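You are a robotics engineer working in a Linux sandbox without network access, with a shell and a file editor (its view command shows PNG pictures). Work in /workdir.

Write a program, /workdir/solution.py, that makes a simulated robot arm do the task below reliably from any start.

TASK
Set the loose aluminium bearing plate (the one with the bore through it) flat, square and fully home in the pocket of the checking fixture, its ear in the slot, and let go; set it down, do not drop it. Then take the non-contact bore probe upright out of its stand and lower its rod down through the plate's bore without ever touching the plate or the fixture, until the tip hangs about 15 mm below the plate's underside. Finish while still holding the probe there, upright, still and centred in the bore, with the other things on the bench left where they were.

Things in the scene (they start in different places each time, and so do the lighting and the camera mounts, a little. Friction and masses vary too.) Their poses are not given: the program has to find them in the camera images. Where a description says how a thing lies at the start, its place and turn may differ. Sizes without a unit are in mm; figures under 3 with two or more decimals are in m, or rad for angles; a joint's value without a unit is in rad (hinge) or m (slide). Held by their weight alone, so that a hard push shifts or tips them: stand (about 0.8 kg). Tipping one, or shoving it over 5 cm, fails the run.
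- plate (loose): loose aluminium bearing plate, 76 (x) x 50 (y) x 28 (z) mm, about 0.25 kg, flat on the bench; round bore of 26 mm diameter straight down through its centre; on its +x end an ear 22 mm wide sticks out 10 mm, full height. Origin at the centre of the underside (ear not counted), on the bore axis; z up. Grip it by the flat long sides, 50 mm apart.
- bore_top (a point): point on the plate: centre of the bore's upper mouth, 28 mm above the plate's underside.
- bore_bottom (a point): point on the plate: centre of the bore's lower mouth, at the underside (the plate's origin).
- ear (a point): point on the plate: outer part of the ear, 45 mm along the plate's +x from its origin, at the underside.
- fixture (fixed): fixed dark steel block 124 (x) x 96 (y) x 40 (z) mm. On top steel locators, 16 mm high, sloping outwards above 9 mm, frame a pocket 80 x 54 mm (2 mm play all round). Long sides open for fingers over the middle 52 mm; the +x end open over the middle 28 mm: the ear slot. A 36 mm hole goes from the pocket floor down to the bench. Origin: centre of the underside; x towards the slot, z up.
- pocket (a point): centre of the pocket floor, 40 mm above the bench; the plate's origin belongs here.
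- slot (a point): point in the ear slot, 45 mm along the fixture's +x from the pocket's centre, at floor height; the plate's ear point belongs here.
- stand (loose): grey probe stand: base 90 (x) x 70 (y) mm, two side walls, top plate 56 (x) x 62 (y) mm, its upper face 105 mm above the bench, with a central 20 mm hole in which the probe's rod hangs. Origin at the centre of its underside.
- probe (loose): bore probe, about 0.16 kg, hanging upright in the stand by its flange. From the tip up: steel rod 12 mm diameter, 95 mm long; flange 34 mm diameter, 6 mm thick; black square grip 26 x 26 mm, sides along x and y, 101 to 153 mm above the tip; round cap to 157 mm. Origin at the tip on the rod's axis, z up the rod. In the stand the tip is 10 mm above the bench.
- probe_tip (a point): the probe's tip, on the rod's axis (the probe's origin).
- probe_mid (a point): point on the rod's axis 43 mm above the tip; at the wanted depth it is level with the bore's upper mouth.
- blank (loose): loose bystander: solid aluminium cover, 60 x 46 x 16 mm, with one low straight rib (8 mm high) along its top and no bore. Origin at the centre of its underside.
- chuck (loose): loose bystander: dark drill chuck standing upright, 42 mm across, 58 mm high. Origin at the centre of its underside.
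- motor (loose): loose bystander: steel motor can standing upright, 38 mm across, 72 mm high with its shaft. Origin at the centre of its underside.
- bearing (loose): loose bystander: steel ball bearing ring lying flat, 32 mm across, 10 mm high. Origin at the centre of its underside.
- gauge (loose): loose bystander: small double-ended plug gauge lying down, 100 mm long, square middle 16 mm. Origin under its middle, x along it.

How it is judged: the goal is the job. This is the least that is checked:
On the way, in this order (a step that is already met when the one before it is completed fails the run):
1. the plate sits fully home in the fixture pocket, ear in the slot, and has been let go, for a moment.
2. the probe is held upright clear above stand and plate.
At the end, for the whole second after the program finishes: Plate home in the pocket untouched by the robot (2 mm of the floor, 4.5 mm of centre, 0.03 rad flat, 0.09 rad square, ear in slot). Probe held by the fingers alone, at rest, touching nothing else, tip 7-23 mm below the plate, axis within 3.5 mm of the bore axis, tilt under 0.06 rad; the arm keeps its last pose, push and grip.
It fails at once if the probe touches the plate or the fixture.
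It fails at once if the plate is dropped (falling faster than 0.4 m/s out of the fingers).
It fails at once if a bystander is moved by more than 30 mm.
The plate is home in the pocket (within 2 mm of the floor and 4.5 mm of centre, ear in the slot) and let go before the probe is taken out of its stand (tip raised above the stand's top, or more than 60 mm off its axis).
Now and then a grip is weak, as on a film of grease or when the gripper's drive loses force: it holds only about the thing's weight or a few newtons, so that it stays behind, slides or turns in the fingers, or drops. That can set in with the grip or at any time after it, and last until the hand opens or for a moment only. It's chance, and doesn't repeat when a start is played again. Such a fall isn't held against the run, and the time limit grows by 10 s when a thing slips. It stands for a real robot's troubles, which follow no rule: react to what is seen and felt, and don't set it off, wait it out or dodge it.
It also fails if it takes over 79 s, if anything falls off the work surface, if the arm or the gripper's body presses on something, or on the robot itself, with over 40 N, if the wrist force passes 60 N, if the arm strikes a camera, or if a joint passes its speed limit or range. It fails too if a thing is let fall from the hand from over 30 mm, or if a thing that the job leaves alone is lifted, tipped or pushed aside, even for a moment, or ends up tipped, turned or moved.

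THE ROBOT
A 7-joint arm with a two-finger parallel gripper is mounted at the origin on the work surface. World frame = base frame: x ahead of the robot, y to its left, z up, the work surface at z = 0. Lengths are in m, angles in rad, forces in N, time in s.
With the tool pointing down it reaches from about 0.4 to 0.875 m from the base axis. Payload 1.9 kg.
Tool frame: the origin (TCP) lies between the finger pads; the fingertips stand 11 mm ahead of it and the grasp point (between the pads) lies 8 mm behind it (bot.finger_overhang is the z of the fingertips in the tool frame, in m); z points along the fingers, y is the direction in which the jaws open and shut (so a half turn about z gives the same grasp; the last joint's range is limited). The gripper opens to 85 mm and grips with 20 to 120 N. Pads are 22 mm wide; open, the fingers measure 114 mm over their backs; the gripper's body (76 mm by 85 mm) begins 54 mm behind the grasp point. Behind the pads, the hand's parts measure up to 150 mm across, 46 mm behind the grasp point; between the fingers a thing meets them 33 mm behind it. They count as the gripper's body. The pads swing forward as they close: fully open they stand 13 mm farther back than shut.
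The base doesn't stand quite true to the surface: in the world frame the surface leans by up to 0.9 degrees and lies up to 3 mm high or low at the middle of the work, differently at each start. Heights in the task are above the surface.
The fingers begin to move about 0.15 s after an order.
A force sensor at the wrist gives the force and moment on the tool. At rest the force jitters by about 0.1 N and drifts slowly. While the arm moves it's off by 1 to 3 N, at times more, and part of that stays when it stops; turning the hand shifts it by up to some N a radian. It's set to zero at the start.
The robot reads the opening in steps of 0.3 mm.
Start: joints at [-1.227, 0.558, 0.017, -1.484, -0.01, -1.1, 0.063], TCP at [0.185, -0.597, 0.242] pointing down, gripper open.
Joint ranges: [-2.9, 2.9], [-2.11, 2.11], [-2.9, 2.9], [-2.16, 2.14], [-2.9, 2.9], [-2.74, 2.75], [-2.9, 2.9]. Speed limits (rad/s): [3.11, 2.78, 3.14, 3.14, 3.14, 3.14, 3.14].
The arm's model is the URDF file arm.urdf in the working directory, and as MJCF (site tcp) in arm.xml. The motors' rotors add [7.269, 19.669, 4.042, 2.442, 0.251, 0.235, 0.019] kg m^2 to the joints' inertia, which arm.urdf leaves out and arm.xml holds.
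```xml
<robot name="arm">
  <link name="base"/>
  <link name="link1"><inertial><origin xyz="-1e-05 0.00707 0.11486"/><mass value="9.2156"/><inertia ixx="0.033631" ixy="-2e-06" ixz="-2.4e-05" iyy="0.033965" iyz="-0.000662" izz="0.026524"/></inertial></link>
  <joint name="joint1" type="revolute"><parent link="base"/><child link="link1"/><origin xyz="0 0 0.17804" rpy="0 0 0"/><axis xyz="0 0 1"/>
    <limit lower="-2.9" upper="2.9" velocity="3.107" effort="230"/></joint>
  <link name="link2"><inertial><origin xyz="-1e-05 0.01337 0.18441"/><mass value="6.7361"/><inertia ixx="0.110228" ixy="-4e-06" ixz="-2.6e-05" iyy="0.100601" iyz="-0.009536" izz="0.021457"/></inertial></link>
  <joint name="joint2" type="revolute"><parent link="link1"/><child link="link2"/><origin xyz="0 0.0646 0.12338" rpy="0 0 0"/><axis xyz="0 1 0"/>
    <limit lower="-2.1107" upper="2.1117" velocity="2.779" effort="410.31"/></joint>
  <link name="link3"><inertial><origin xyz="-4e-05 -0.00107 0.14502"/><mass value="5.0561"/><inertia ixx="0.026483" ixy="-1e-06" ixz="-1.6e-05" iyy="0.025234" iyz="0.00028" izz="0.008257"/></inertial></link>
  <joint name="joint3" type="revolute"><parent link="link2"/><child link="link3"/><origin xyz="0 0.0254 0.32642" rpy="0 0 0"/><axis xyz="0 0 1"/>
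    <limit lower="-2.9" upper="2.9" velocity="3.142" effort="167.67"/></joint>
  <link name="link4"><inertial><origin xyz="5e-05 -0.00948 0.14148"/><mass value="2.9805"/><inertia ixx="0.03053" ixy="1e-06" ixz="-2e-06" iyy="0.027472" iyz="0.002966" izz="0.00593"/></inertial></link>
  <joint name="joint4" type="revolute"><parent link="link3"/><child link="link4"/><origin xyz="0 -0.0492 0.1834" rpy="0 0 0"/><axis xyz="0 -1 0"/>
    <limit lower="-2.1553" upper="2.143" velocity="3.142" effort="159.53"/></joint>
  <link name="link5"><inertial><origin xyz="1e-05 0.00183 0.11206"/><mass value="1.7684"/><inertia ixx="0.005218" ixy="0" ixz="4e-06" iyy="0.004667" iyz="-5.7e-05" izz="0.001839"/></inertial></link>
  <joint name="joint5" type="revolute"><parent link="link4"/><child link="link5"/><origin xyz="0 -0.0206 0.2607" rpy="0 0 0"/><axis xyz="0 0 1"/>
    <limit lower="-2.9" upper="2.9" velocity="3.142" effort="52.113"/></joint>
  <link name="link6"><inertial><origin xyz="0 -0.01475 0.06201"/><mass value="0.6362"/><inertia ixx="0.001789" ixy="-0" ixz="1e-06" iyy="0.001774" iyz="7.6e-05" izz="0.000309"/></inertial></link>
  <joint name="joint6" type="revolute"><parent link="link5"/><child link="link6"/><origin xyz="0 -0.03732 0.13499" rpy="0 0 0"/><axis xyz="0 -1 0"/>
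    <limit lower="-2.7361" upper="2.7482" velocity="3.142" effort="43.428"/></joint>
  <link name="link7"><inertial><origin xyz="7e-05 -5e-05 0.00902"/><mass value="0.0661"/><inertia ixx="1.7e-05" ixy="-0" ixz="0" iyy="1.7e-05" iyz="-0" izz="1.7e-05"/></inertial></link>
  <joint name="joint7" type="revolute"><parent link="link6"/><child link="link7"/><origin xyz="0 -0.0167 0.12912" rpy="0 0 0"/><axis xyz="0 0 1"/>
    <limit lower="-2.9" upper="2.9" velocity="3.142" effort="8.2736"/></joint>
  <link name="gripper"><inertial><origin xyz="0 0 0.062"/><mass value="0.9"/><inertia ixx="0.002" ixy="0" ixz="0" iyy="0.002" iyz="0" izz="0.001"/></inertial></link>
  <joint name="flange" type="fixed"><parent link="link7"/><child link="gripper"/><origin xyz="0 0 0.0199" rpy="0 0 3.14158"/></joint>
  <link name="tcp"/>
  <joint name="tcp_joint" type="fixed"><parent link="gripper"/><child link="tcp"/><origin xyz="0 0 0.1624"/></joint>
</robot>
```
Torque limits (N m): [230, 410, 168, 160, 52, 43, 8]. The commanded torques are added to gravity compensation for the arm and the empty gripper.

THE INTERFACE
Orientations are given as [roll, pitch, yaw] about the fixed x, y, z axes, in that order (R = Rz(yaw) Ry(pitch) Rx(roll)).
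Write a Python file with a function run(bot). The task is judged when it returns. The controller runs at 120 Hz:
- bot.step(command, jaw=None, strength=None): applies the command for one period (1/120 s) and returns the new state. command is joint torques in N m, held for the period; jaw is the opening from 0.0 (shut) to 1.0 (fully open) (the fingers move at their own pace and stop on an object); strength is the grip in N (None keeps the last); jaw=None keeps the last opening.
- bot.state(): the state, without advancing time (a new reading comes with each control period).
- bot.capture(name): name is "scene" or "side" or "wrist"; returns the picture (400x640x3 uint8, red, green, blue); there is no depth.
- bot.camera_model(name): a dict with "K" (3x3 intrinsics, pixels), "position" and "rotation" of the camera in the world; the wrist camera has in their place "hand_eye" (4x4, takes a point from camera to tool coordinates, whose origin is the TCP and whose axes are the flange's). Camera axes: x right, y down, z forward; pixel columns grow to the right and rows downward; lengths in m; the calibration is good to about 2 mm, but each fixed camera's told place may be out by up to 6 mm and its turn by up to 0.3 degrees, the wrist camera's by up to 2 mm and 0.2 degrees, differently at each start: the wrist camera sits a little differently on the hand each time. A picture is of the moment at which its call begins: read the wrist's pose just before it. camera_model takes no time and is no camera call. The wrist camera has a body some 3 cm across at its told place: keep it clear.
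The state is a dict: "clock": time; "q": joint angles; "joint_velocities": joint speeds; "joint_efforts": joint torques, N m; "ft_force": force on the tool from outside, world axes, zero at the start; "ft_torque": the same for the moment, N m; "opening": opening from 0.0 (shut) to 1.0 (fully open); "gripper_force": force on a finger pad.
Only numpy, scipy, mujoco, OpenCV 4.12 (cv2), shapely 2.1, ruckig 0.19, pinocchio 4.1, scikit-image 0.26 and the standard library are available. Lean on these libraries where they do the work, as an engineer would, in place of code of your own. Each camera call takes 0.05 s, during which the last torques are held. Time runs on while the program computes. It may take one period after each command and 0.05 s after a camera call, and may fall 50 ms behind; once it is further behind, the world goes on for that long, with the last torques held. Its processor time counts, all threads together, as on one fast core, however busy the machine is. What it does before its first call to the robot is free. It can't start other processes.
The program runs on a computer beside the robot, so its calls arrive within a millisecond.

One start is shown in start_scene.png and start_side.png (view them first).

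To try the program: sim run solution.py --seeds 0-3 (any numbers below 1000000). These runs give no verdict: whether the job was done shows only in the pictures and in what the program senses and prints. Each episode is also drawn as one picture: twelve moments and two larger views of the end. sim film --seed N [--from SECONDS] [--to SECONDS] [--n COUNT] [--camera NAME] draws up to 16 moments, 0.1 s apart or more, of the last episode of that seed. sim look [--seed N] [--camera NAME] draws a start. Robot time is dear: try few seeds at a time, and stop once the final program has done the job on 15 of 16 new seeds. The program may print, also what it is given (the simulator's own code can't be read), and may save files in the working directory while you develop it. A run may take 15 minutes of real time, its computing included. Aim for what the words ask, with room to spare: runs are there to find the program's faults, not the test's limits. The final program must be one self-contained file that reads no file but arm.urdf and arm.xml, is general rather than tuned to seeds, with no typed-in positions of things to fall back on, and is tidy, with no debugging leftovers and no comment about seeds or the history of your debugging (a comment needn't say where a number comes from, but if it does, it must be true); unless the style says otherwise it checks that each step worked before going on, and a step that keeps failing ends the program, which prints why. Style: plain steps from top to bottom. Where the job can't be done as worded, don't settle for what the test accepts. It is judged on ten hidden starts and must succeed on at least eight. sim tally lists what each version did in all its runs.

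View /workdir/start_scene.png

View /workdir/start_side.png

```bash
cd /workdir; ls -la; cat arm.xml; sim --help; nproc; python -V
```

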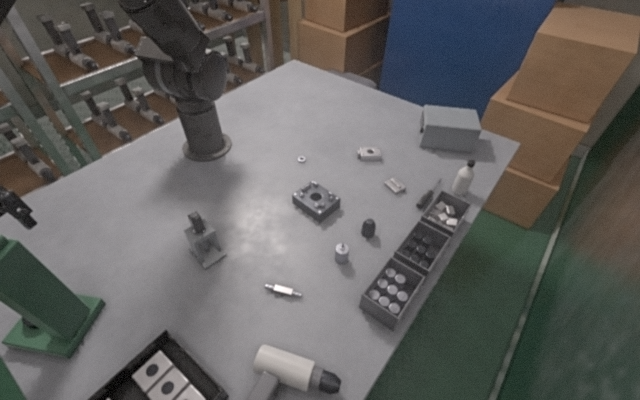

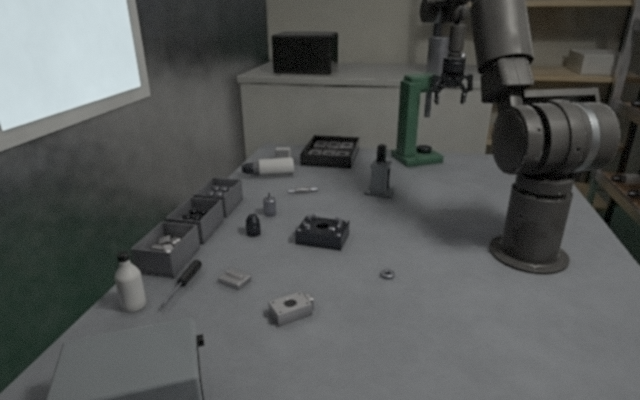

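```text
total 676
drwxr-xr-x  3 agent agent   4096 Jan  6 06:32 .
drwxr-xr-x 23 root  root    4096 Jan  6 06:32 ..
-rw-r--r--  1 agent agent   3485 Jan  1  1970 arm.urdf
-rw-r--r--  1 agent agent   2421 Jan  1  1970 arm.xml
drwxr-xr-x  2 agent agent   4096 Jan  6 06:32 pics
-rw-r--r--  1 agent agent 357457 Jan  1  1970 start_scene.png
-rw-r--r--  1 agent agent 311247 Jan  1  1970 start_side.png
<mujoco model="arm">
  <compiler angle="radian" eulerseq="XYZ"/>
  <worldbody>
    <body name="link1" pos="0 0 0.17804" euler="0 0 0">
      <joint name="joint1" axis="0 0 1" range="-2.9 2.9" armature="7.27"/>
      <inertial pos="-1e-05 0.00707 0.11486" mass="9.2156" fullinertia="0.033631 0.033965 0.026524 -2e-06 -2.4e-05 -0.000662"/>
      <body name="link2" pos="0 0.0646 0.12338" euler="0 0 0">
        <joint name="joint2" axis="0 1 0" range="-2.1107 2.1117" armature="19.7"/>
        <inertial pos="-1e-05 0.01337 0.18441" mass="6.7361" fullinertia="0.110228 0.100601 0.021457 -4e-06 -2.6e-05 -0.009536"/>
        <body name="link3" pos="0 0.0254 0.32642" euler="0 0 0">
          <joint name="joint3" axis="0 0 1" range="-2.9 2.9" armature="4.04"/>
          <inertial pos="-4e-05 -0.00107 0.14502" mass="5.0561" fullinertia="0.026483 0.025234 0.008257 -1e-06 -1.6e-05 0.00028"/>
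          <body name="link4" pos="0 -0.0492 0.1834" euler="0 0 0">
            <joint name="joint4" axis="0 -1 0" range="-2.1553 2.143" armature="2.44"/>
            <inertial pos="5e-05 -0.00948 0.14148" mass="2.9805" fullinertia="0.03053 0.027472 0.00593 1e-06 -2e-06 0.002966"/>
            <body name="link5" pos="0 -0.0206 0.2607" euler="0 0 0">
              <joint name="joint5" axis="0 0 1" range="-2.9 2.9" armature="0.251"/>
              <inertial pos="1e-05 0.00183 0.11206" mass="1.7684" fullinertia="0.005218 0.004667 0.001839 0 4e-06 -5.7e-05"/>
              <body name="link6" pos="0 -0.03732 0.13499" euler="0 0 0">
                <joint name="joint6" axis="0 -1 0" range="-2.7361 2.7482" armature="0.235"/>
                <inertial pos="0 -0.01475 0.06201" mass="0.6362" fullinertia="0.001789 0.001774 0.000309 -0 1e-06 7.6e-05"/>
                <body name="link7" pos="0 -0.0167 0.12912" euler="0 0 0">
                  <joint name="joint7" axis="0 0 1" range="-2.9 2.9" armature="0.0186"/>
                  <inertial pos="7e-05 -5e-05 0.00902" mass="0.0661" fullinertia="1.7e-05 1.7e-05 1.7e-05 -0 0 -0"/>
                  <body name="gripper" pos="0 0 0.0199" euler="0 0 3.14158">
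                    <inertial pos="0 0 0.062" mass="0.9" diaginertia="0.002 0.002 0.001"/>
                    <site name="tcp" pos="0 0 0.1624"/>
                  </body>
                </body>
              </body>
            </body>
          </body>
        </body>
      </body>
    </body>
  </worldbody>
</mujoco>usage: sim [-h] {run,look,film,tally} ...

positional arguments:
  {run,look,film,tally}

options:
  -h, --help            show this help message and exit
4
Python 3.13.15
```

```bash
cd /workdir; sim run --help; sim look --help; sim film --help; sim tally --help; ls pics; for s in 1 2 3; do sim look --seed $s; done; sim look --seed 0 --camera wrist; ls pics
```

```text
usage: sim run [-h] [--seeds SEEDS] [--film] program

positional arguments:
  program

options:
  -h, --help     show this help message and exit
  --seeds SEEDS
  --film
usage: sim look [-h] [--seed SEED] [--camera CAMERA]

options:
  -h, --help       show this help message and exit
  --seed SEED
  --camera CAMERA
usage: sim film [-h] [--seed SEED] [--from START] [--to STOP] [--n N]
                [--camera CAMERA]

options:
  -h, --help       show this help message and exit
  --seed SEED
  --from START
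  --to STOP
  --n N
  --camera CAMERA
usage: sim tally [-h] [program]

positional arguments:
  program

options:
  -h, --help  show this help message and exit
picture: /workdir/pics/look_1.png
picture: /workdir/pics/look_2.png
picture: /workdir/pics/look_3.png
picture: /workdir/pics/look_4.png
look_1.png
look_2.png
look_3.png
look_4.png
```

View /workdir/pics/look_1.png

View /workdir/pics/look_2.png

View /workdir/pics/look_3.png

View /workdir/pics/look_4.png

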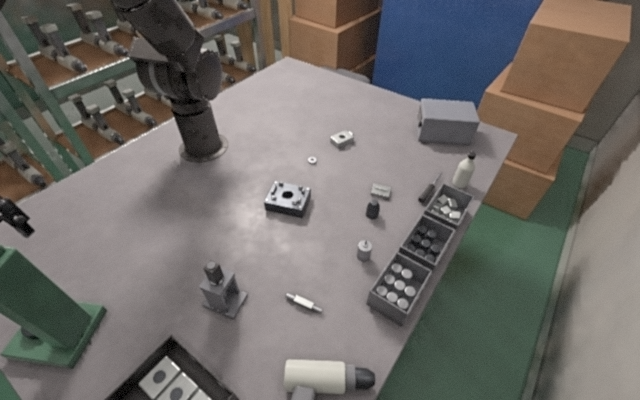

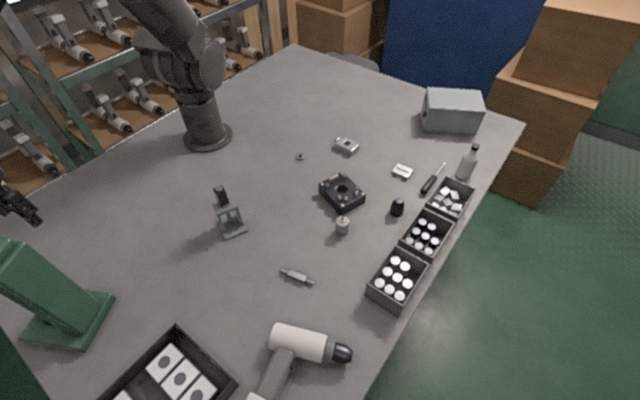

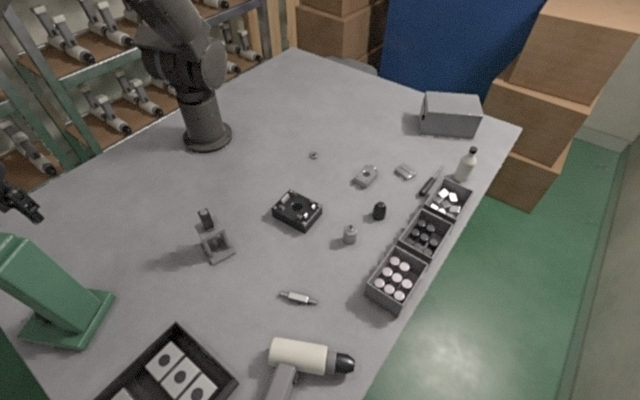

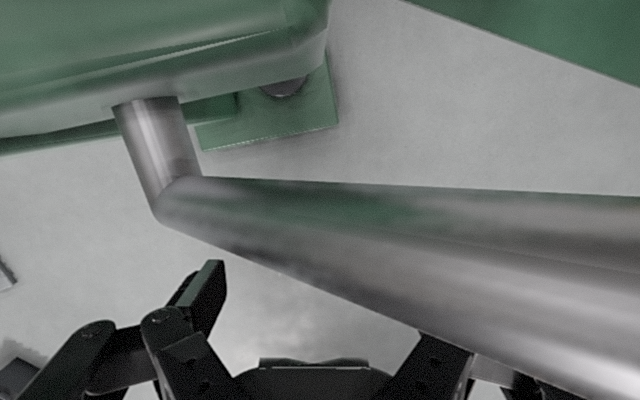

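```bash
cd /workdir; mkdir -p dev data; cat > dev/info.py <<'E'
import numpy as np, cv2, pickle, time
def run(bot):
    np.set_printoptions(precision=4,suppress=True)
    print(bot.state(), bot.finger_overhang, [a for a in dir(bot) if a[0]!='_'])
    d={}
    for n in ['scene','side','wrist']:
        d[n]=(bot.camera_model(n),bot.capture(n)); print(n,d[n][0])
    print(bot.state())
    for i in range(60): s=bot.step(np.zeros(7))
    print(s)
    pickle.dump(d,open('data/info.pkl','wb'))
E
sim run dev/info.py --seeds 0; sim look --seed 1 --camera wrist; sim look --seed 1 --camera side; ls data pics
```

```text
seed 0: ran (1.95 s)
  peaks (forces smoothed over 0.04 s; joint_speed as a share of its limit): {'wrist_N': 0.04, 'joint_speed': 0.0}
  printed:
    {'clock': 0.0, 'q': array([-1.2268,  0.5589,  0.0174, -1.4848, -0.0102, -1.0996,  0.0626]), 'joint_velocities': array([-0.002 , -0.0008, -0.0016, -0.0001,  0.0009,  0.003 ,  0.0003]), 'joint_efforts': array([ -0.2384, -50.1721,  -2.4304,  15.0546,  -0.7278,   0.0165,
             0.0319]), 'ft_force': array([0., 0., 0.]), 'ft_torque': array([-0.0027, -0.0017, -0.0041]), 'gripper_force': 0.0, 'opening': 0.9983957845433256} 0.011 ['Unreachable', 'camera_model', 'capture', 'finger_overhang', 'state', 'step']
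    scene {'K': array([[334.7419,   0.    , 316.5892],
           [  0.    , 334.7419, 203.3007],
           [  0.    ,   0.    ,   1.    ]]), 'position': array([ 0.9484, -0.564 ,  0.8251]), 'rotation': array([-2.4289, -0.0056,  0.648 ])}
    side {'K': array([[451.4638,   0.    , 315.7686],
           [  0.    , 451.4638, 198.1567],
           [  0.    ,   0.    ,   1.    ]]), 'position': array([0.3045, 1.0388, 0.5718]), 'rotation': array([-2.0002, -0.0162, -2.8971])}
    wrist {'K': array([[305.2289,   0.    , 317.8581],
           [  0.    , 305.2289, 199.6052],
           [  0.    ,   0.    ,   1.    ]]), 'hand_eye': array([[ 0.0006, -0.9516, -0.3073,  0.0799],
           [ 1.    ,  0.0006,  0.0001,  0.0024],
           [ 0.0001, -0.3073,  0.9516, -0.1306],
           [ 0.    ,  0.    ,  0.    ,  1.    ]])}
    {'clock': 0.15, 'q': array([-1.2268,  0.5589,  0.0174, -1.4848, -0.0102, -1.0996,  0.0626]), 'joint_velocities': array([-0.0007,  0.    , -0.0004, -0.0005,  0.0021,  0.001 ,  0.0006]), 'joint_efforts': array([ -0.1956, -50.2967,  -2.4353,  15.0507,  -0.7374,   0.0129,
            -0.0003]), 'ft_force': array([ 0.0296,  0.0609, -0.0428]), 'ft_torque': array([-0.0015, -0.0083,  0.0036]), 'gripper_force': 0.0, 'opening': 0.9983957845433256}
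    {'clock': 0.65, 'q': array([-1.2268,  0.5589,  0.0174, -1.4848, -0.0102, -1.0996,  0.0626]), 'joint_velocities': array([-0.0002, -0.    ,  0.0014,  0.0001,  0.0005, -0.0005, -0.0012]), 'joint_efforts': array([ -0.2266, -50.3888,  -2.4172,  15.0268,  -0.6788,  -0.0013,
            -0.0036]), 'ft_force': array([ 0.0018, -0.016 ,  0.076 ]), 'ft_torque': array([0.0071, 0.0034, 0.0065]), 'gripper_force': 0.0, 'opening': 0.9983957845433256}
seed 0 drawn, picture: /workdir/pics/film_1_0.png
1 run
picture: /workdir/pics/look_5.png
picture: /workdir/pics/look_6.png
data:
info.pkl

pics:
film_1_0.png
look_1.png
look_2.png
look_3.png
look_4.png
look_5.png
look_6.png
```

View /workdir/pics/film_1_0.png

View /workdir/pics/look_5.png

View /workdir/pics/look_6.png

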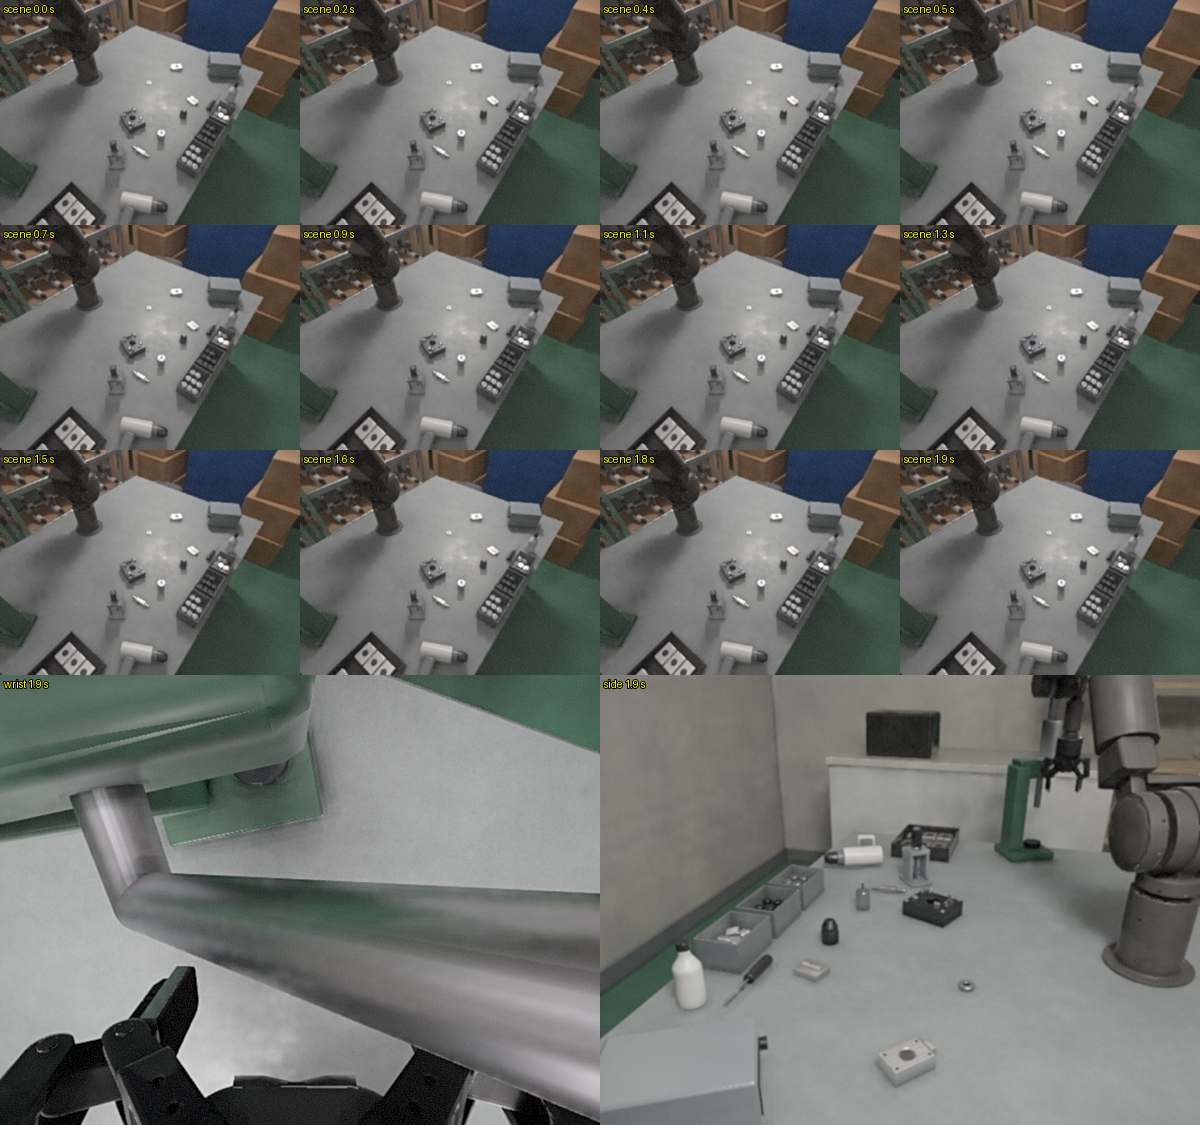

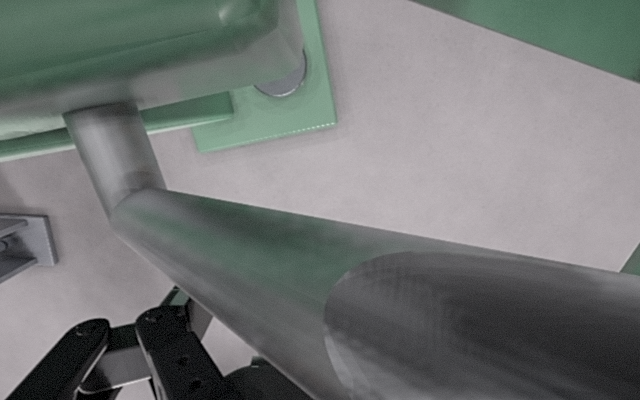

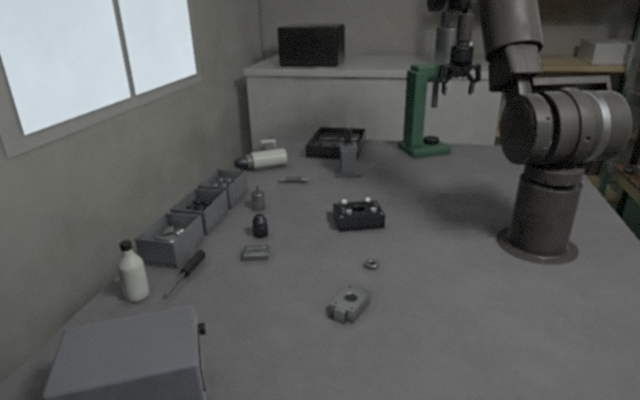

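```bash
cd /workdir; cat > dev/motion.py <<'E'
import numpy as np, cv2, mujoco
from scipy.spatial.transform import Rotation as Rot
DT = 1/120
def pose(p, R):
    T=np.eye(4); T[:3,:3]=R; T[:3,3]=p; return T
def down(yaw):
    return Rot.from_euler('xyz',[np.pi,0,yaw]).as_matrix()
class Arm:
    def __init__(s, bot):
        s.m=mujoco.MjModel.from_xml_path('arm.xml'); s.d=mujoco.MjData(s.m)
        s.bot=bot; s.s=bot.state(); s.q=s.s['q'].copy(); s.I=np.zeros(7); s.log=[]
        s.T=s.fk(s.q); s.v=np.zeros(7)
    def fk(s,q):
        s.d.qpos[:]=q; mujoco.mj_kinematics(s.m,s.d)
        return pose(s.d.site_xpos[0], s.d.site_xmat[0].reshape(3,3))
    def jac(s):
        J=np.zeros((6,7)); mujoco.mj_comPos(s.m,s.d); mujoco.mj_jacSite(s.m,s.d,J[:3],J[3:],0); return J
    def ik(s,T,q):
        q=q.copy(); free=[0,1,3,4,5,6]
        for _ in range(20):
            C=s.fk(q); e=np.r_[T[:3,3]-C[:3,3], cv2.Rodrigues(T[:3,:3]@C[:3,:3].T)[0].ravel()]
            if np.abs(e).max()<2e-5: break
            q[free]+=np.clip(np.linalg.solve(s.jac()[:,free],e),-.3,.3)
        return q
    def step(s,q,v,a,**k):
        st=s.s; s.d.qpos[:]=st['q']; s.d.qvel[:]=v
        s.fk(st['q']); mujoco.mj_comPos(s.m,s.d); mujoco.mj_crb(s.m,s.d)
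        e=q-st['q']; ev=v-st['joint_velocities']
        W=30
        s.I+=e*DT
        acc=a+W*W*e+1.6*W*ev+W**3*0.2*s.I
        s.m.opt.gravity[:]=0; s.d.qacc[:]=acc; mujoco.mj_inverse(s.m,s.d)
        tau=s.d.qfrc_inverse.copy()
        s.s=s.bot.step(np.clip(tau,-0.9*np.array([230,410,168,160,52,43,8]),0.9*np.array([230,410,168,160,52,43,8])),**k)
        s.log.append(np.r_[st['clock'],q,v,a,st['q'],st['joint_velocities'],tau,st['ft_force'],st['ft_torque'],st['opening'],st['gripper_force']])
    def move(s,p,yaw,T):
        T0=s.fk(s.q); y0=np.arctan2(T0[1,0],T0[0,0]); n=int(T/DT); u=np.linspace(0,1,n+1); u=u**3*(10-15*u+6*u*u)
        from scipy.interpolate import CubicSpline
        k=np.linspace(0,1,9); Q=[s.q]
        for w in k[1:]: Q.append(s.ik(pose(T0[:3,3]+w*(np.array(p)-T0[:3,3]),down(y0+w*(yaw-y0))),Q[-1]))
        Q=CubicSpline(k,Q)(u); V=np.gradient(Q,DT,axis=0); A=np.gradient(V,DT,axis=0)
        for q,v,a in zip(Q,V,A): s.step(q,v,a)
        s.q=Q[-1]
    def hold(s,T,**k):
        for _ in range(int(T/DT)): s.step(s.q,np.zeros(7),np.zeros(7),**k)
    def view(s,name='wrist'):
        s.s=s.bot.state(); T=s.fk(s.s['q']); im=s.bot.capture(name); s.s=s.bot.state()
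        return dict(T=T,im=im,cam=s.bot.camera_model(name),name=name)
E
cat > dev/body1.py <<'E'
import pickle,time
def run(bot):
    a=Arm(bot); V=[a.view('scene'),a.view('side')]
    a.move([0.185,-0.50,0.40],-1.29,1.3)
    a.move([0.47,-0.25,0.36],0,1.6); a.hold(.3); V.append(a.view())
    a.move([0.50,0.0,0.36],0,1.1); a.hold(.3); V.append(a.view())
    a.move([0.50,0.28,0.36],0,1.1); a.hold(.3); V.append(a.view())
    a.move([0.50,0.30,0.14],0,1.1); a.hold(.3); V.append(a.view())
    a.move([0.50,-0.02,0.16],0,1.3); a.hold(.3); V.append(a.view())
    a.move([0.50,-0.05,0.25],0,.8)
    a.move([0.48,-0.28,0.23],0,1.1); a.hold(.3); V.append(a.view())
    pickle.dump((V,np.array(a.log)),open('data/s_%d.pkl'%(time.time()*1000),'wb'))
E
cat dev/motion.py dev/body1.py > dev/t1.py; sim run dev/t1.py --seeds 0; ls data
```

```text
seed 0: ran (13.07 s, 0.1 s of it while the program computed)
  peaks (forces smoothed over 0.04 s; joint_speed as a share of its limit): {'wrist_N': 1.34, 'joint_speed': 0.29}
seed 0 drawn, picture: /workdir/pics/film_2_0.png
1 run
info.pkl
s_1799217268482.pkl
```

```bash
cd /workdir; cat > dev/show.py <<'E'
import sys,pickle,numpy as np,cv2
import matplotlib
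E
python -c "import matplotlib" ; cat > dev/show.py <<'E'
import sys,pickle,numpy as np,cv2
np.set_printoptions(precision=2,suppress=True,linewidth=200)
V,L=pickle.load(open(sys.argv[1],'rb'))
ims=[v['im'][...,::-1] for v in V[2:]]
cv2.imwrite('pics/a.png',np.vstack([np.hstack(ims[i:i+2]) for i in range(0,6,2)]))
for r in L[::18]: print('%.2f'%r[0],(r[1:8]-r[22:29])*1e3,r[36:43],r[43:46])
E
python dev/show.py data/s_*.pkl
```

View /workdir/pics/a.png

```text
0.10 [-0. -0.  0.  0. -0. -0.  0.] [-0.13 -0.39 -0.01 -0.11  0.02 -0.    0.  ] [ 0.04 -0.07  0.05]
0.35 [ 0.68 -0.95 -0.01 -1.38  0.05 -2.36  0.93] [ 15.76 -47.3    0.6   -8.82   0.3   -1.81   0.04] [-0.03  1.06 -0.07]
0.50 [ 0.81 -0.44  0.   -3.1   0.4  -3.53  6.06] [ 16.16 -51.06   1.13 -14.5    0.55  -2.43   0.22] [-0.1  -0.22 -0.07]
0.65 [ 0.2  -0.19  0.01 -0.85  1.24 -1.14 16.57] [ 16.64 -43.     1.35 -13.81   1.06  -2.44   0.61] [-0.56  1.37 -0.36]
0.80 [ 0.07 -0.09  0.02 -0.07  2.38 -0.53 10.95] [ 16.28 -33.06   2.12 -13.3    1.83  -2.4    0.61] [-0.85  0.35 -1.23]
0.95 [-0.    0.04  0.02  1.49  3.52 -0.7   1.9 ] [ 14.69 -17.66   2.04  -4.02   2.72  -2.26   0.59] [-0.64 -0.96 -0.84]
1.10 [ 0.    0.25  0.04  7.18  4.43 -1.81 -0.27] [12.64 -5.17  2.62 17.04  3.67 -2.03  0.58] [ 0.01  0.59 -0.52]
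1.25 [-0.06  0.18  0.04  2.64  5.   -0.33 -0.6 ] [11.83 -4.58  3.28 12.7   4.99 -1.86  0.57] [-0.24  0.39  0.54]
1.40 [-0.08  0.13  0.04  0.44  0.42  0.42 -0.61] [12.57 -9.06  3.11 13.04  4.14 -1.82  0.56] [ 0.18  1.11 -0.32]
1.55 [ 0.06  0.02  0.06 -0.01 -0.63  0.48 -0.61] [ 17.32 -25.92   3.68  12.6    4.2   -1.87   0.54] [-0.2   0.05 -0.18]
1.70 [ 0.11 -0.13  0.08 -6.1  -0.56  3.17 -9.2 ] [ 27.99 -33.44   4.81 -20.94   4.62  -1.05   0.2 ] [-0.45 -0.66  0.17]
1.85 [  0.29  -0.18   0.1   -4.93  -0.36  11.91 -40.58] [ 33.32 -30.88   6.05 -18.02   4.57   2.62  -0.77] [-0.11 -0.5  -0.68]
2.00 [  0.43  -0.08   0.09  -1.39  -0.05   5.09 -24.29] [ 36.18 -22.2    6.5  -16.94   4.65   2.06  -0.75] [-0.98 -0.59  0.42]
2.15 [ 0.43  0.06  0.08 -0.2   0.23  1.08 -6.18] [ 32.89 -11.2    6.36 -14.43   4.64   2.06  -0.73] [-3.    1.03 -0.83]
2.30 [ 0.3   0.17  0.04  0.29  0.29  0.06 -1.19] [ 26.09  17.34   6.48 -12.47   4.65   2.05  -0.73] [-1.96  1.67  1.15]
2.45 [ 0.12  1.43  0.02  1.74  0.08 -0.71 -0.05] [17.22 36.25  5.81 -1.98  4.43  2.   -0.72] [-2.56  1.   -0.45]
2.60 [-0.18  0.59  0.01  7.61 -0.33 -2.25  0.72] [ 9.64 22.94  5.6  17.81  3.92  1.89 -0.68] [-3.75 -2.14 -0.62]
2.75 [-0.4   0.12 -0.01  2.29 -0.75 -0.79  1.72] [ 5.71 14.25  4.66 13.92  3.67  1.88 -0.63] [-1.87  0.48 -1.77]
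2.90 [-0.46 -0.   -0.01  0.29 -1.01 -0.33  2.58] [ 4.81 11.22  4.24 13.48  3.35  1.81 -0.58] [-2.67 -1.87  0.29]
3.05 [-0.38 -0.09  0.02 -0.14 -1.08 -0.37  2.57] [10.35 16.39  5.05 13.68  3.19  1.75 -0.55] [-3.41 -1.79 -0.01]
3.20 [-0.29 -0.06  0.04 -0.18 -1.08 -0.37  2.36] [11.6  19.72  5.25 13.65  2.95  1.67 -0.53] [-3.49 -1.76 -0.27]
3.35 [-0.29 -0.06  0.04 -0.18 -1.08 -0.37  2.37] [10.38 19.52  5.27 13.35  2.68  1.59 -0.49] [-3.42 -1.69 -0.16]
3.55 [ 0.31 -0.73  0.08 -1.1  -1.05 -0.11  4.11] [ 28.55 -30.84   6.85   4.09   2.73   1.45  -0.33] [-3.65 -2.73 -0.71]
3.70 [ 0.45 -1.28  0.11 -7.64 -0.86  3.74 33.15] [ 38.13 -38.71   7.43 -19.96   2.95   2.27   0.72] [-4.1  -3.83  0.66]
3.85 [ 0.55 -0.4   0.09 -2.72 -0.48  1.6  31.33] [ 38.46 -25.6    7.72 -16.01   2.88   1.96   0.83] [-2.33 -3.03  0.33]
4.00 [ 0.5  -0.02  0.05 -0.4  -0.11  0.26 10.09] [ 27.87 -10.72   7.24 -13.15   2.78   1.97   0.81] [-5.33 -0.94 -0.5 ]
4.15 [ 0.16  0.07  0.    0.3   0.05 -0.18  1.32] [ 12.34 -10.     5.61 -11.8    2.55   1.94   0.75] [-2.96 -2.86 -0.79]
4.30 [-0.24  1.74 -0.02  3.48 -0.   -0.97 -2.79] [-0.97 31.9   4.92  2.63  2.26  2.06  0.64] [-3.22 -1.19  0.75]
4.45 [-0.56  0.81 -0.01  6.36 -0.06 -2.18 -4.78] [ 1.02 16.39  5.02 14.55  2.1   1.74  0.56] [-3.36 -0.44 -0.85]
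4.60 [-0.5   0.18  0.04  1.71 -0.04 -2.37 -4.54] [13.   22.4   6.57 13.18  2.3   1.21  0.52] [-3.55 -1.51 -0.04]
4.75 [-0.5   0.06  0.05  0.35 -0.05 -2.36 -4.54] [10.51 21.24  6.49 13.72  2.26  0.67  0.45] [-3.94 -1.95  0.1 ]
4.95 [-0.43  0.06  0.05  0.14 -0.05 -2.36 -4.48] [14.84 23.36  6.94 14.1   2.33  0.16  0.4 ] [-3.86 -1.63 -0.17]
5.10 [ 0.67  0.07  0.13  0.33 -0.01 -2.41  8.45] [40.05 21.99  9.78 16.15  2.62 -0.35  0.71] [-4.99 -2.75 -1.13]
5.25 [ 0.66  0.01  0.12  0.01 -0.08 -3.54  7.51] [42.58 35.69 10.93 16.57  2.68 -1.52  0.79] [-3.77 -5.62  0.94]
5.40 [ 0.56  0.11  0.07  0.4  -0.38 -4.09  5.03] [31.36 42.78  9.62 19.22  2.36 -2.12  0.81] [-5.28 -0.73 -2.32]
5.55 [ 0.17  0.12  0.01  0.62 -1.01 -1.16  1.51] [15.03 34.16  8.07 19.06  1.8  -2.16  0.76] [-4.   -0.5   2.24]
5.70 [-0.28  0.07 -0.05  0.35 -1.74 -0.31 -2.17] [ 2.53 12.51  6.26 15.28  1.14 -2.21  0.66] [-3.64 -1.31  1.14]
5.85 [-0.53 -0.06 -0.06 -0.38 -2.23  0.18 -4.31] [-0.04 -0.62  4.55 11.61  0.46 -2.1   0.58] [-3.48 -0.89 -0.25]
6.00 [-0.49 -0.08  0.   -0.73 -2.34  0.42 -4.07] [10.93 17.81  6.46 12.9   0.1  -2.    0.55] [-3.43 -1.22  0.21]
6.15 [-0.45 -0.14  0.03 -0.72 -2.33  0.42 -4.02] [10.6  21.08  6.44 12.31 -0.46 -1.91  0.49] [-3.65 -1.64 -0.19]
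6.30 [-0.45 -0.14  0.02 -0.72 -2.33  0.42 -4.02] [ 7.5  19.07  6.17 10.11 -1.05 -1.9   0.42] [-3.77 -1.59 -0.18]
6.50 [-0.16 -0.01  0.03 -4.55 -2.36  5.58 -3.7 ] [ 10.76  33.33   6.38 -21.77  -1.27   1.28   0.37] [-4.37 -1.8   0.01]
6.65 [ 0.57 -0.09  0.04 -5.39 -2.64 11.24 -0.91] [ 14.37  46.35   7.31 -21.96  -1.88   3.06   0.4 ] [-2.55 -2.37  0.71]
6.80 [ 0.21  0.07  0.02 -1.84 -3.44  3.89  5.23] [ 15.32  50.24   6.9  -19.89  -2.9    2.94   0.56] [-4.25 -2.55 -0.06]
6.95 [ 0.1   0.12  0.01 -0.47 -4.87  1.33  6.81] [ 14.52  38.98   6.6  -15.82  -4.32   2.66   0.59] [-4.21 -1.72  0.81]
7.10 [ 0.05  0.12 -0.    0.26 -3.82  0.02  0.26] [ 14.09  16.26   6.   -12.88  -4.32   2.14   0.57] [-3.18 -1.26  0.6 ]
7.25 [-0.08  0.01 -0.03  0.51  0.17 -0.79 -0.49] [ 12.7   -3.39   5.53 -11.53  -4.33   1.78   0.57] [-4.19 -1.05 -1.97]
7.40 [-0.08 -0.07 -0.02  0.46  0.21 -1.15 -0.41] [ 12.76   2.66   5.54 -12.34  -4.31   1.72   0.56] [-3.77 -1.48 -0.07]
7.55 [-0.06 -0.19 -0.01  0.38  0.17 -1.06 -0.35] [ 13.68  19.29   5.96 -13.    -4.21   1.83   0.56] [-3.51 -1.8  -0.12]
7.70 [-0.06 -0.19 -0.01  0.38  0.16 -1.07 -0.35] [ 12.54  15.77   5.9  -12.17  -4.21   1.62   0.55] [-3.54 -1.85 -0.17]
7.90 [-0.45 -0.42 -0.01 -0.01  0.17 -0.9  -0.73] [ -5.6  -10.86   3.44 -16.64  -4.33   1.43   0.51] [-3.56 -1.72 -0.26]
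8.05 [ -2.3   -1.26  -0.08  -0.91   0.24   2.11 -14.97] [-32.09 -41.87  -0.3  -19.58  -4.57   2.13  -0.02] [-4.15 -0.03 -1.01]
8.20 [ -0.9   -0.43  -0.07  -0.73   0.52   0.98 -43.08] [-36.61 -38.59  -0.5  -20.13  -4.41   2.06  -0.81] [-5.26  0.4   0.36]
8.35 [ -0.58  -0.15  -0.04  -0.43   1.     0.44 -18.53] [-36.36 -25.83  -0.14 -17.35  -4.06   1.99  -0.8 ] [-5.39 -3.2   1.07]
8.50 [-0.44 -0.05  0.    0.1   1.58 -0.05 -5.16] [-28.74 -13.8    1.27 -14.03  -3.53   1.97  -0.8 ] [-4.07 -1.51  0.01]
8.65 [-0.2   0.05  0.05  0.53  2.07 -0.39 -0.82] [-15.61 -11.91   3.19 -12.13  -2.95   1.94  -0.76] [-4.03 -5.9  -2.05]
8.80 [ 0.16  0.14  0.08  0.66  2.36 -2.81  1.97] [ -2.93 -12.99   4.17 -12.79  -2.23   0.75  -0.67] [-2.83 -2.22 -0.72]
8.95 [ 0.45  0.12  0.07  1.99  2.49 -7.06  3.99] [  0.68 -19.11   4.9   -5.89  -1.68  -1.02  -0.59] [-5.53 -3.71 -0.67]
9.10 [ 0.46  0.09  0.03  3.12  2.5  -8.31  4.08] [-10.13 -18.57   4.01   1.82  -1.26  -2.31  -0.55] [-3.8  -2.05 -0.14]
9.25 [ 0.46  0.09  0.01  3.14  2.49 -2.89  3.9 ] [-10.81 -19.62   4.19   9.8   -0.81  -1.95  -0.49] [-3.87 -1.76  0.14]
9.40 [ 0.46  0.09  0.01  3.14  2.49 -1.48  3.9 ] [ -7.43 -19.47   5.2   17.93  -0.3   -1.97  -0.43] [-3.69 -1.71  0.12]
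9.60 [-0.35 -0.16 -0.03  0.74  2.57 -0.39  2.86] [-20.74 -48.03   3.41  16.66   0.18  -2.5   -0.42] [-2.95 -1.69  0.1 ]
9.75 [-0.46 -0.13 -0.01  0.58  3.44 -0.83 -7.78] [-18.47 -47.28   3.76  18.33   1.13  -2.73  -0.71] [-3.8  -2.1  -0.82]
9.90 [-0.24 -0.1   0.02  0.53  4.89 -0.7  -3.72] [-16.44 -23.01   4.7   16.82   2.55  -2.43  -0.61] [-5.02 -0.88 -0.93]
10.05 [-0.09  0.05  0.05  0.16  6.07  0.11 -0.34] [-11.69  -3.49   6.42  13.08   4.23  -1.93  -0.58] [-3.91 -0.49  0.17]
10.20 [ 0.03  0.1   0.05 -0.27  5.01  1.02  0.81] [-10.03  -4.37   6.67  10.86   4.47  -1.68  -0.56] [-4.11 -1.6   0.09]
10.35 [ 0.05  0.1   0.01 -0.39 -0.23  1.05  0.85] [-21.21 -18.03   5.81  13.06   4.12  -1.84  -0.59] [-3.69 -1.73 -0.22]
10.50 [-0.18  1.32 -0.03 -0.93 -0.36  2.82 -1.56] [-35.63  34.33   4.28   9.52   4.    -0.74  -0.67] [-3.43 -1.17  1.13]
10.65 [-0.45  0.87 -0.02  0.41 -0.52  7.79 -3.16] [-38.26  33.94   4.47  17.35   3.67   2.04  -0.75] [-3.41 -1.94  0.91]
10.80 [-0.4   0.23  0.    0.59 -0.86  5.08 -3.51] [-28.03  36.34   4.96  17.21   3.5    1.88  -0.77] [-5.63 -3.88  0.64]
10.95 [-0.07  0.15  0.05  0.5  -1.41  0.26 -1.13] [-14.06  27.32   6.46  17.02   3.24   1.4   -0.73] [-2.   -3.49 -0.16]
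11.10 [ 0.27  0.04  0.07  0.41 -1.97 -6.86  1.96] [-3.21 12.59  7.1  14.43  2.91 -1.31 -0.65] [-3.8  -4.12 -1.05]
11.25 [ 0.49 -0.02  0.07 -0.01 -2.31 -7.45  3.87] [ 0.06  6.08  7.63 12.27  2.43 -2.06 -0.57] [-3.82 -2.32  0.16]
11.40 [ 0.42 -0.08  0.02 -0.42 -2.41 -1.59  3.74] [-12.83  19.01   6.5   13.56   1.73  -1.96  -0.54] [-3.89 -1.91 -0.2 ]
11.55 [ 0.41 -0.11  0.01 -0.42 -2.41 -0.2   3.74] [-11.63  21.7    6.48  12.89   1.17  -1.98  -0.49] [-3.7  -1.45 -0.13]
11.70 [ 0.41 -0.11  0.01 -0.42 -2.41  0.    3.74] [-7.81 17.39  6.54 11.71  0.66 -1.99 -0.43] [-3.8  -1.59 -0.25]
Traceback (most recent call last):
  File "<string>", line 1, in <module>
    import matplotlib
ModuleNotFoundError: No module named 'matplotlib'
```

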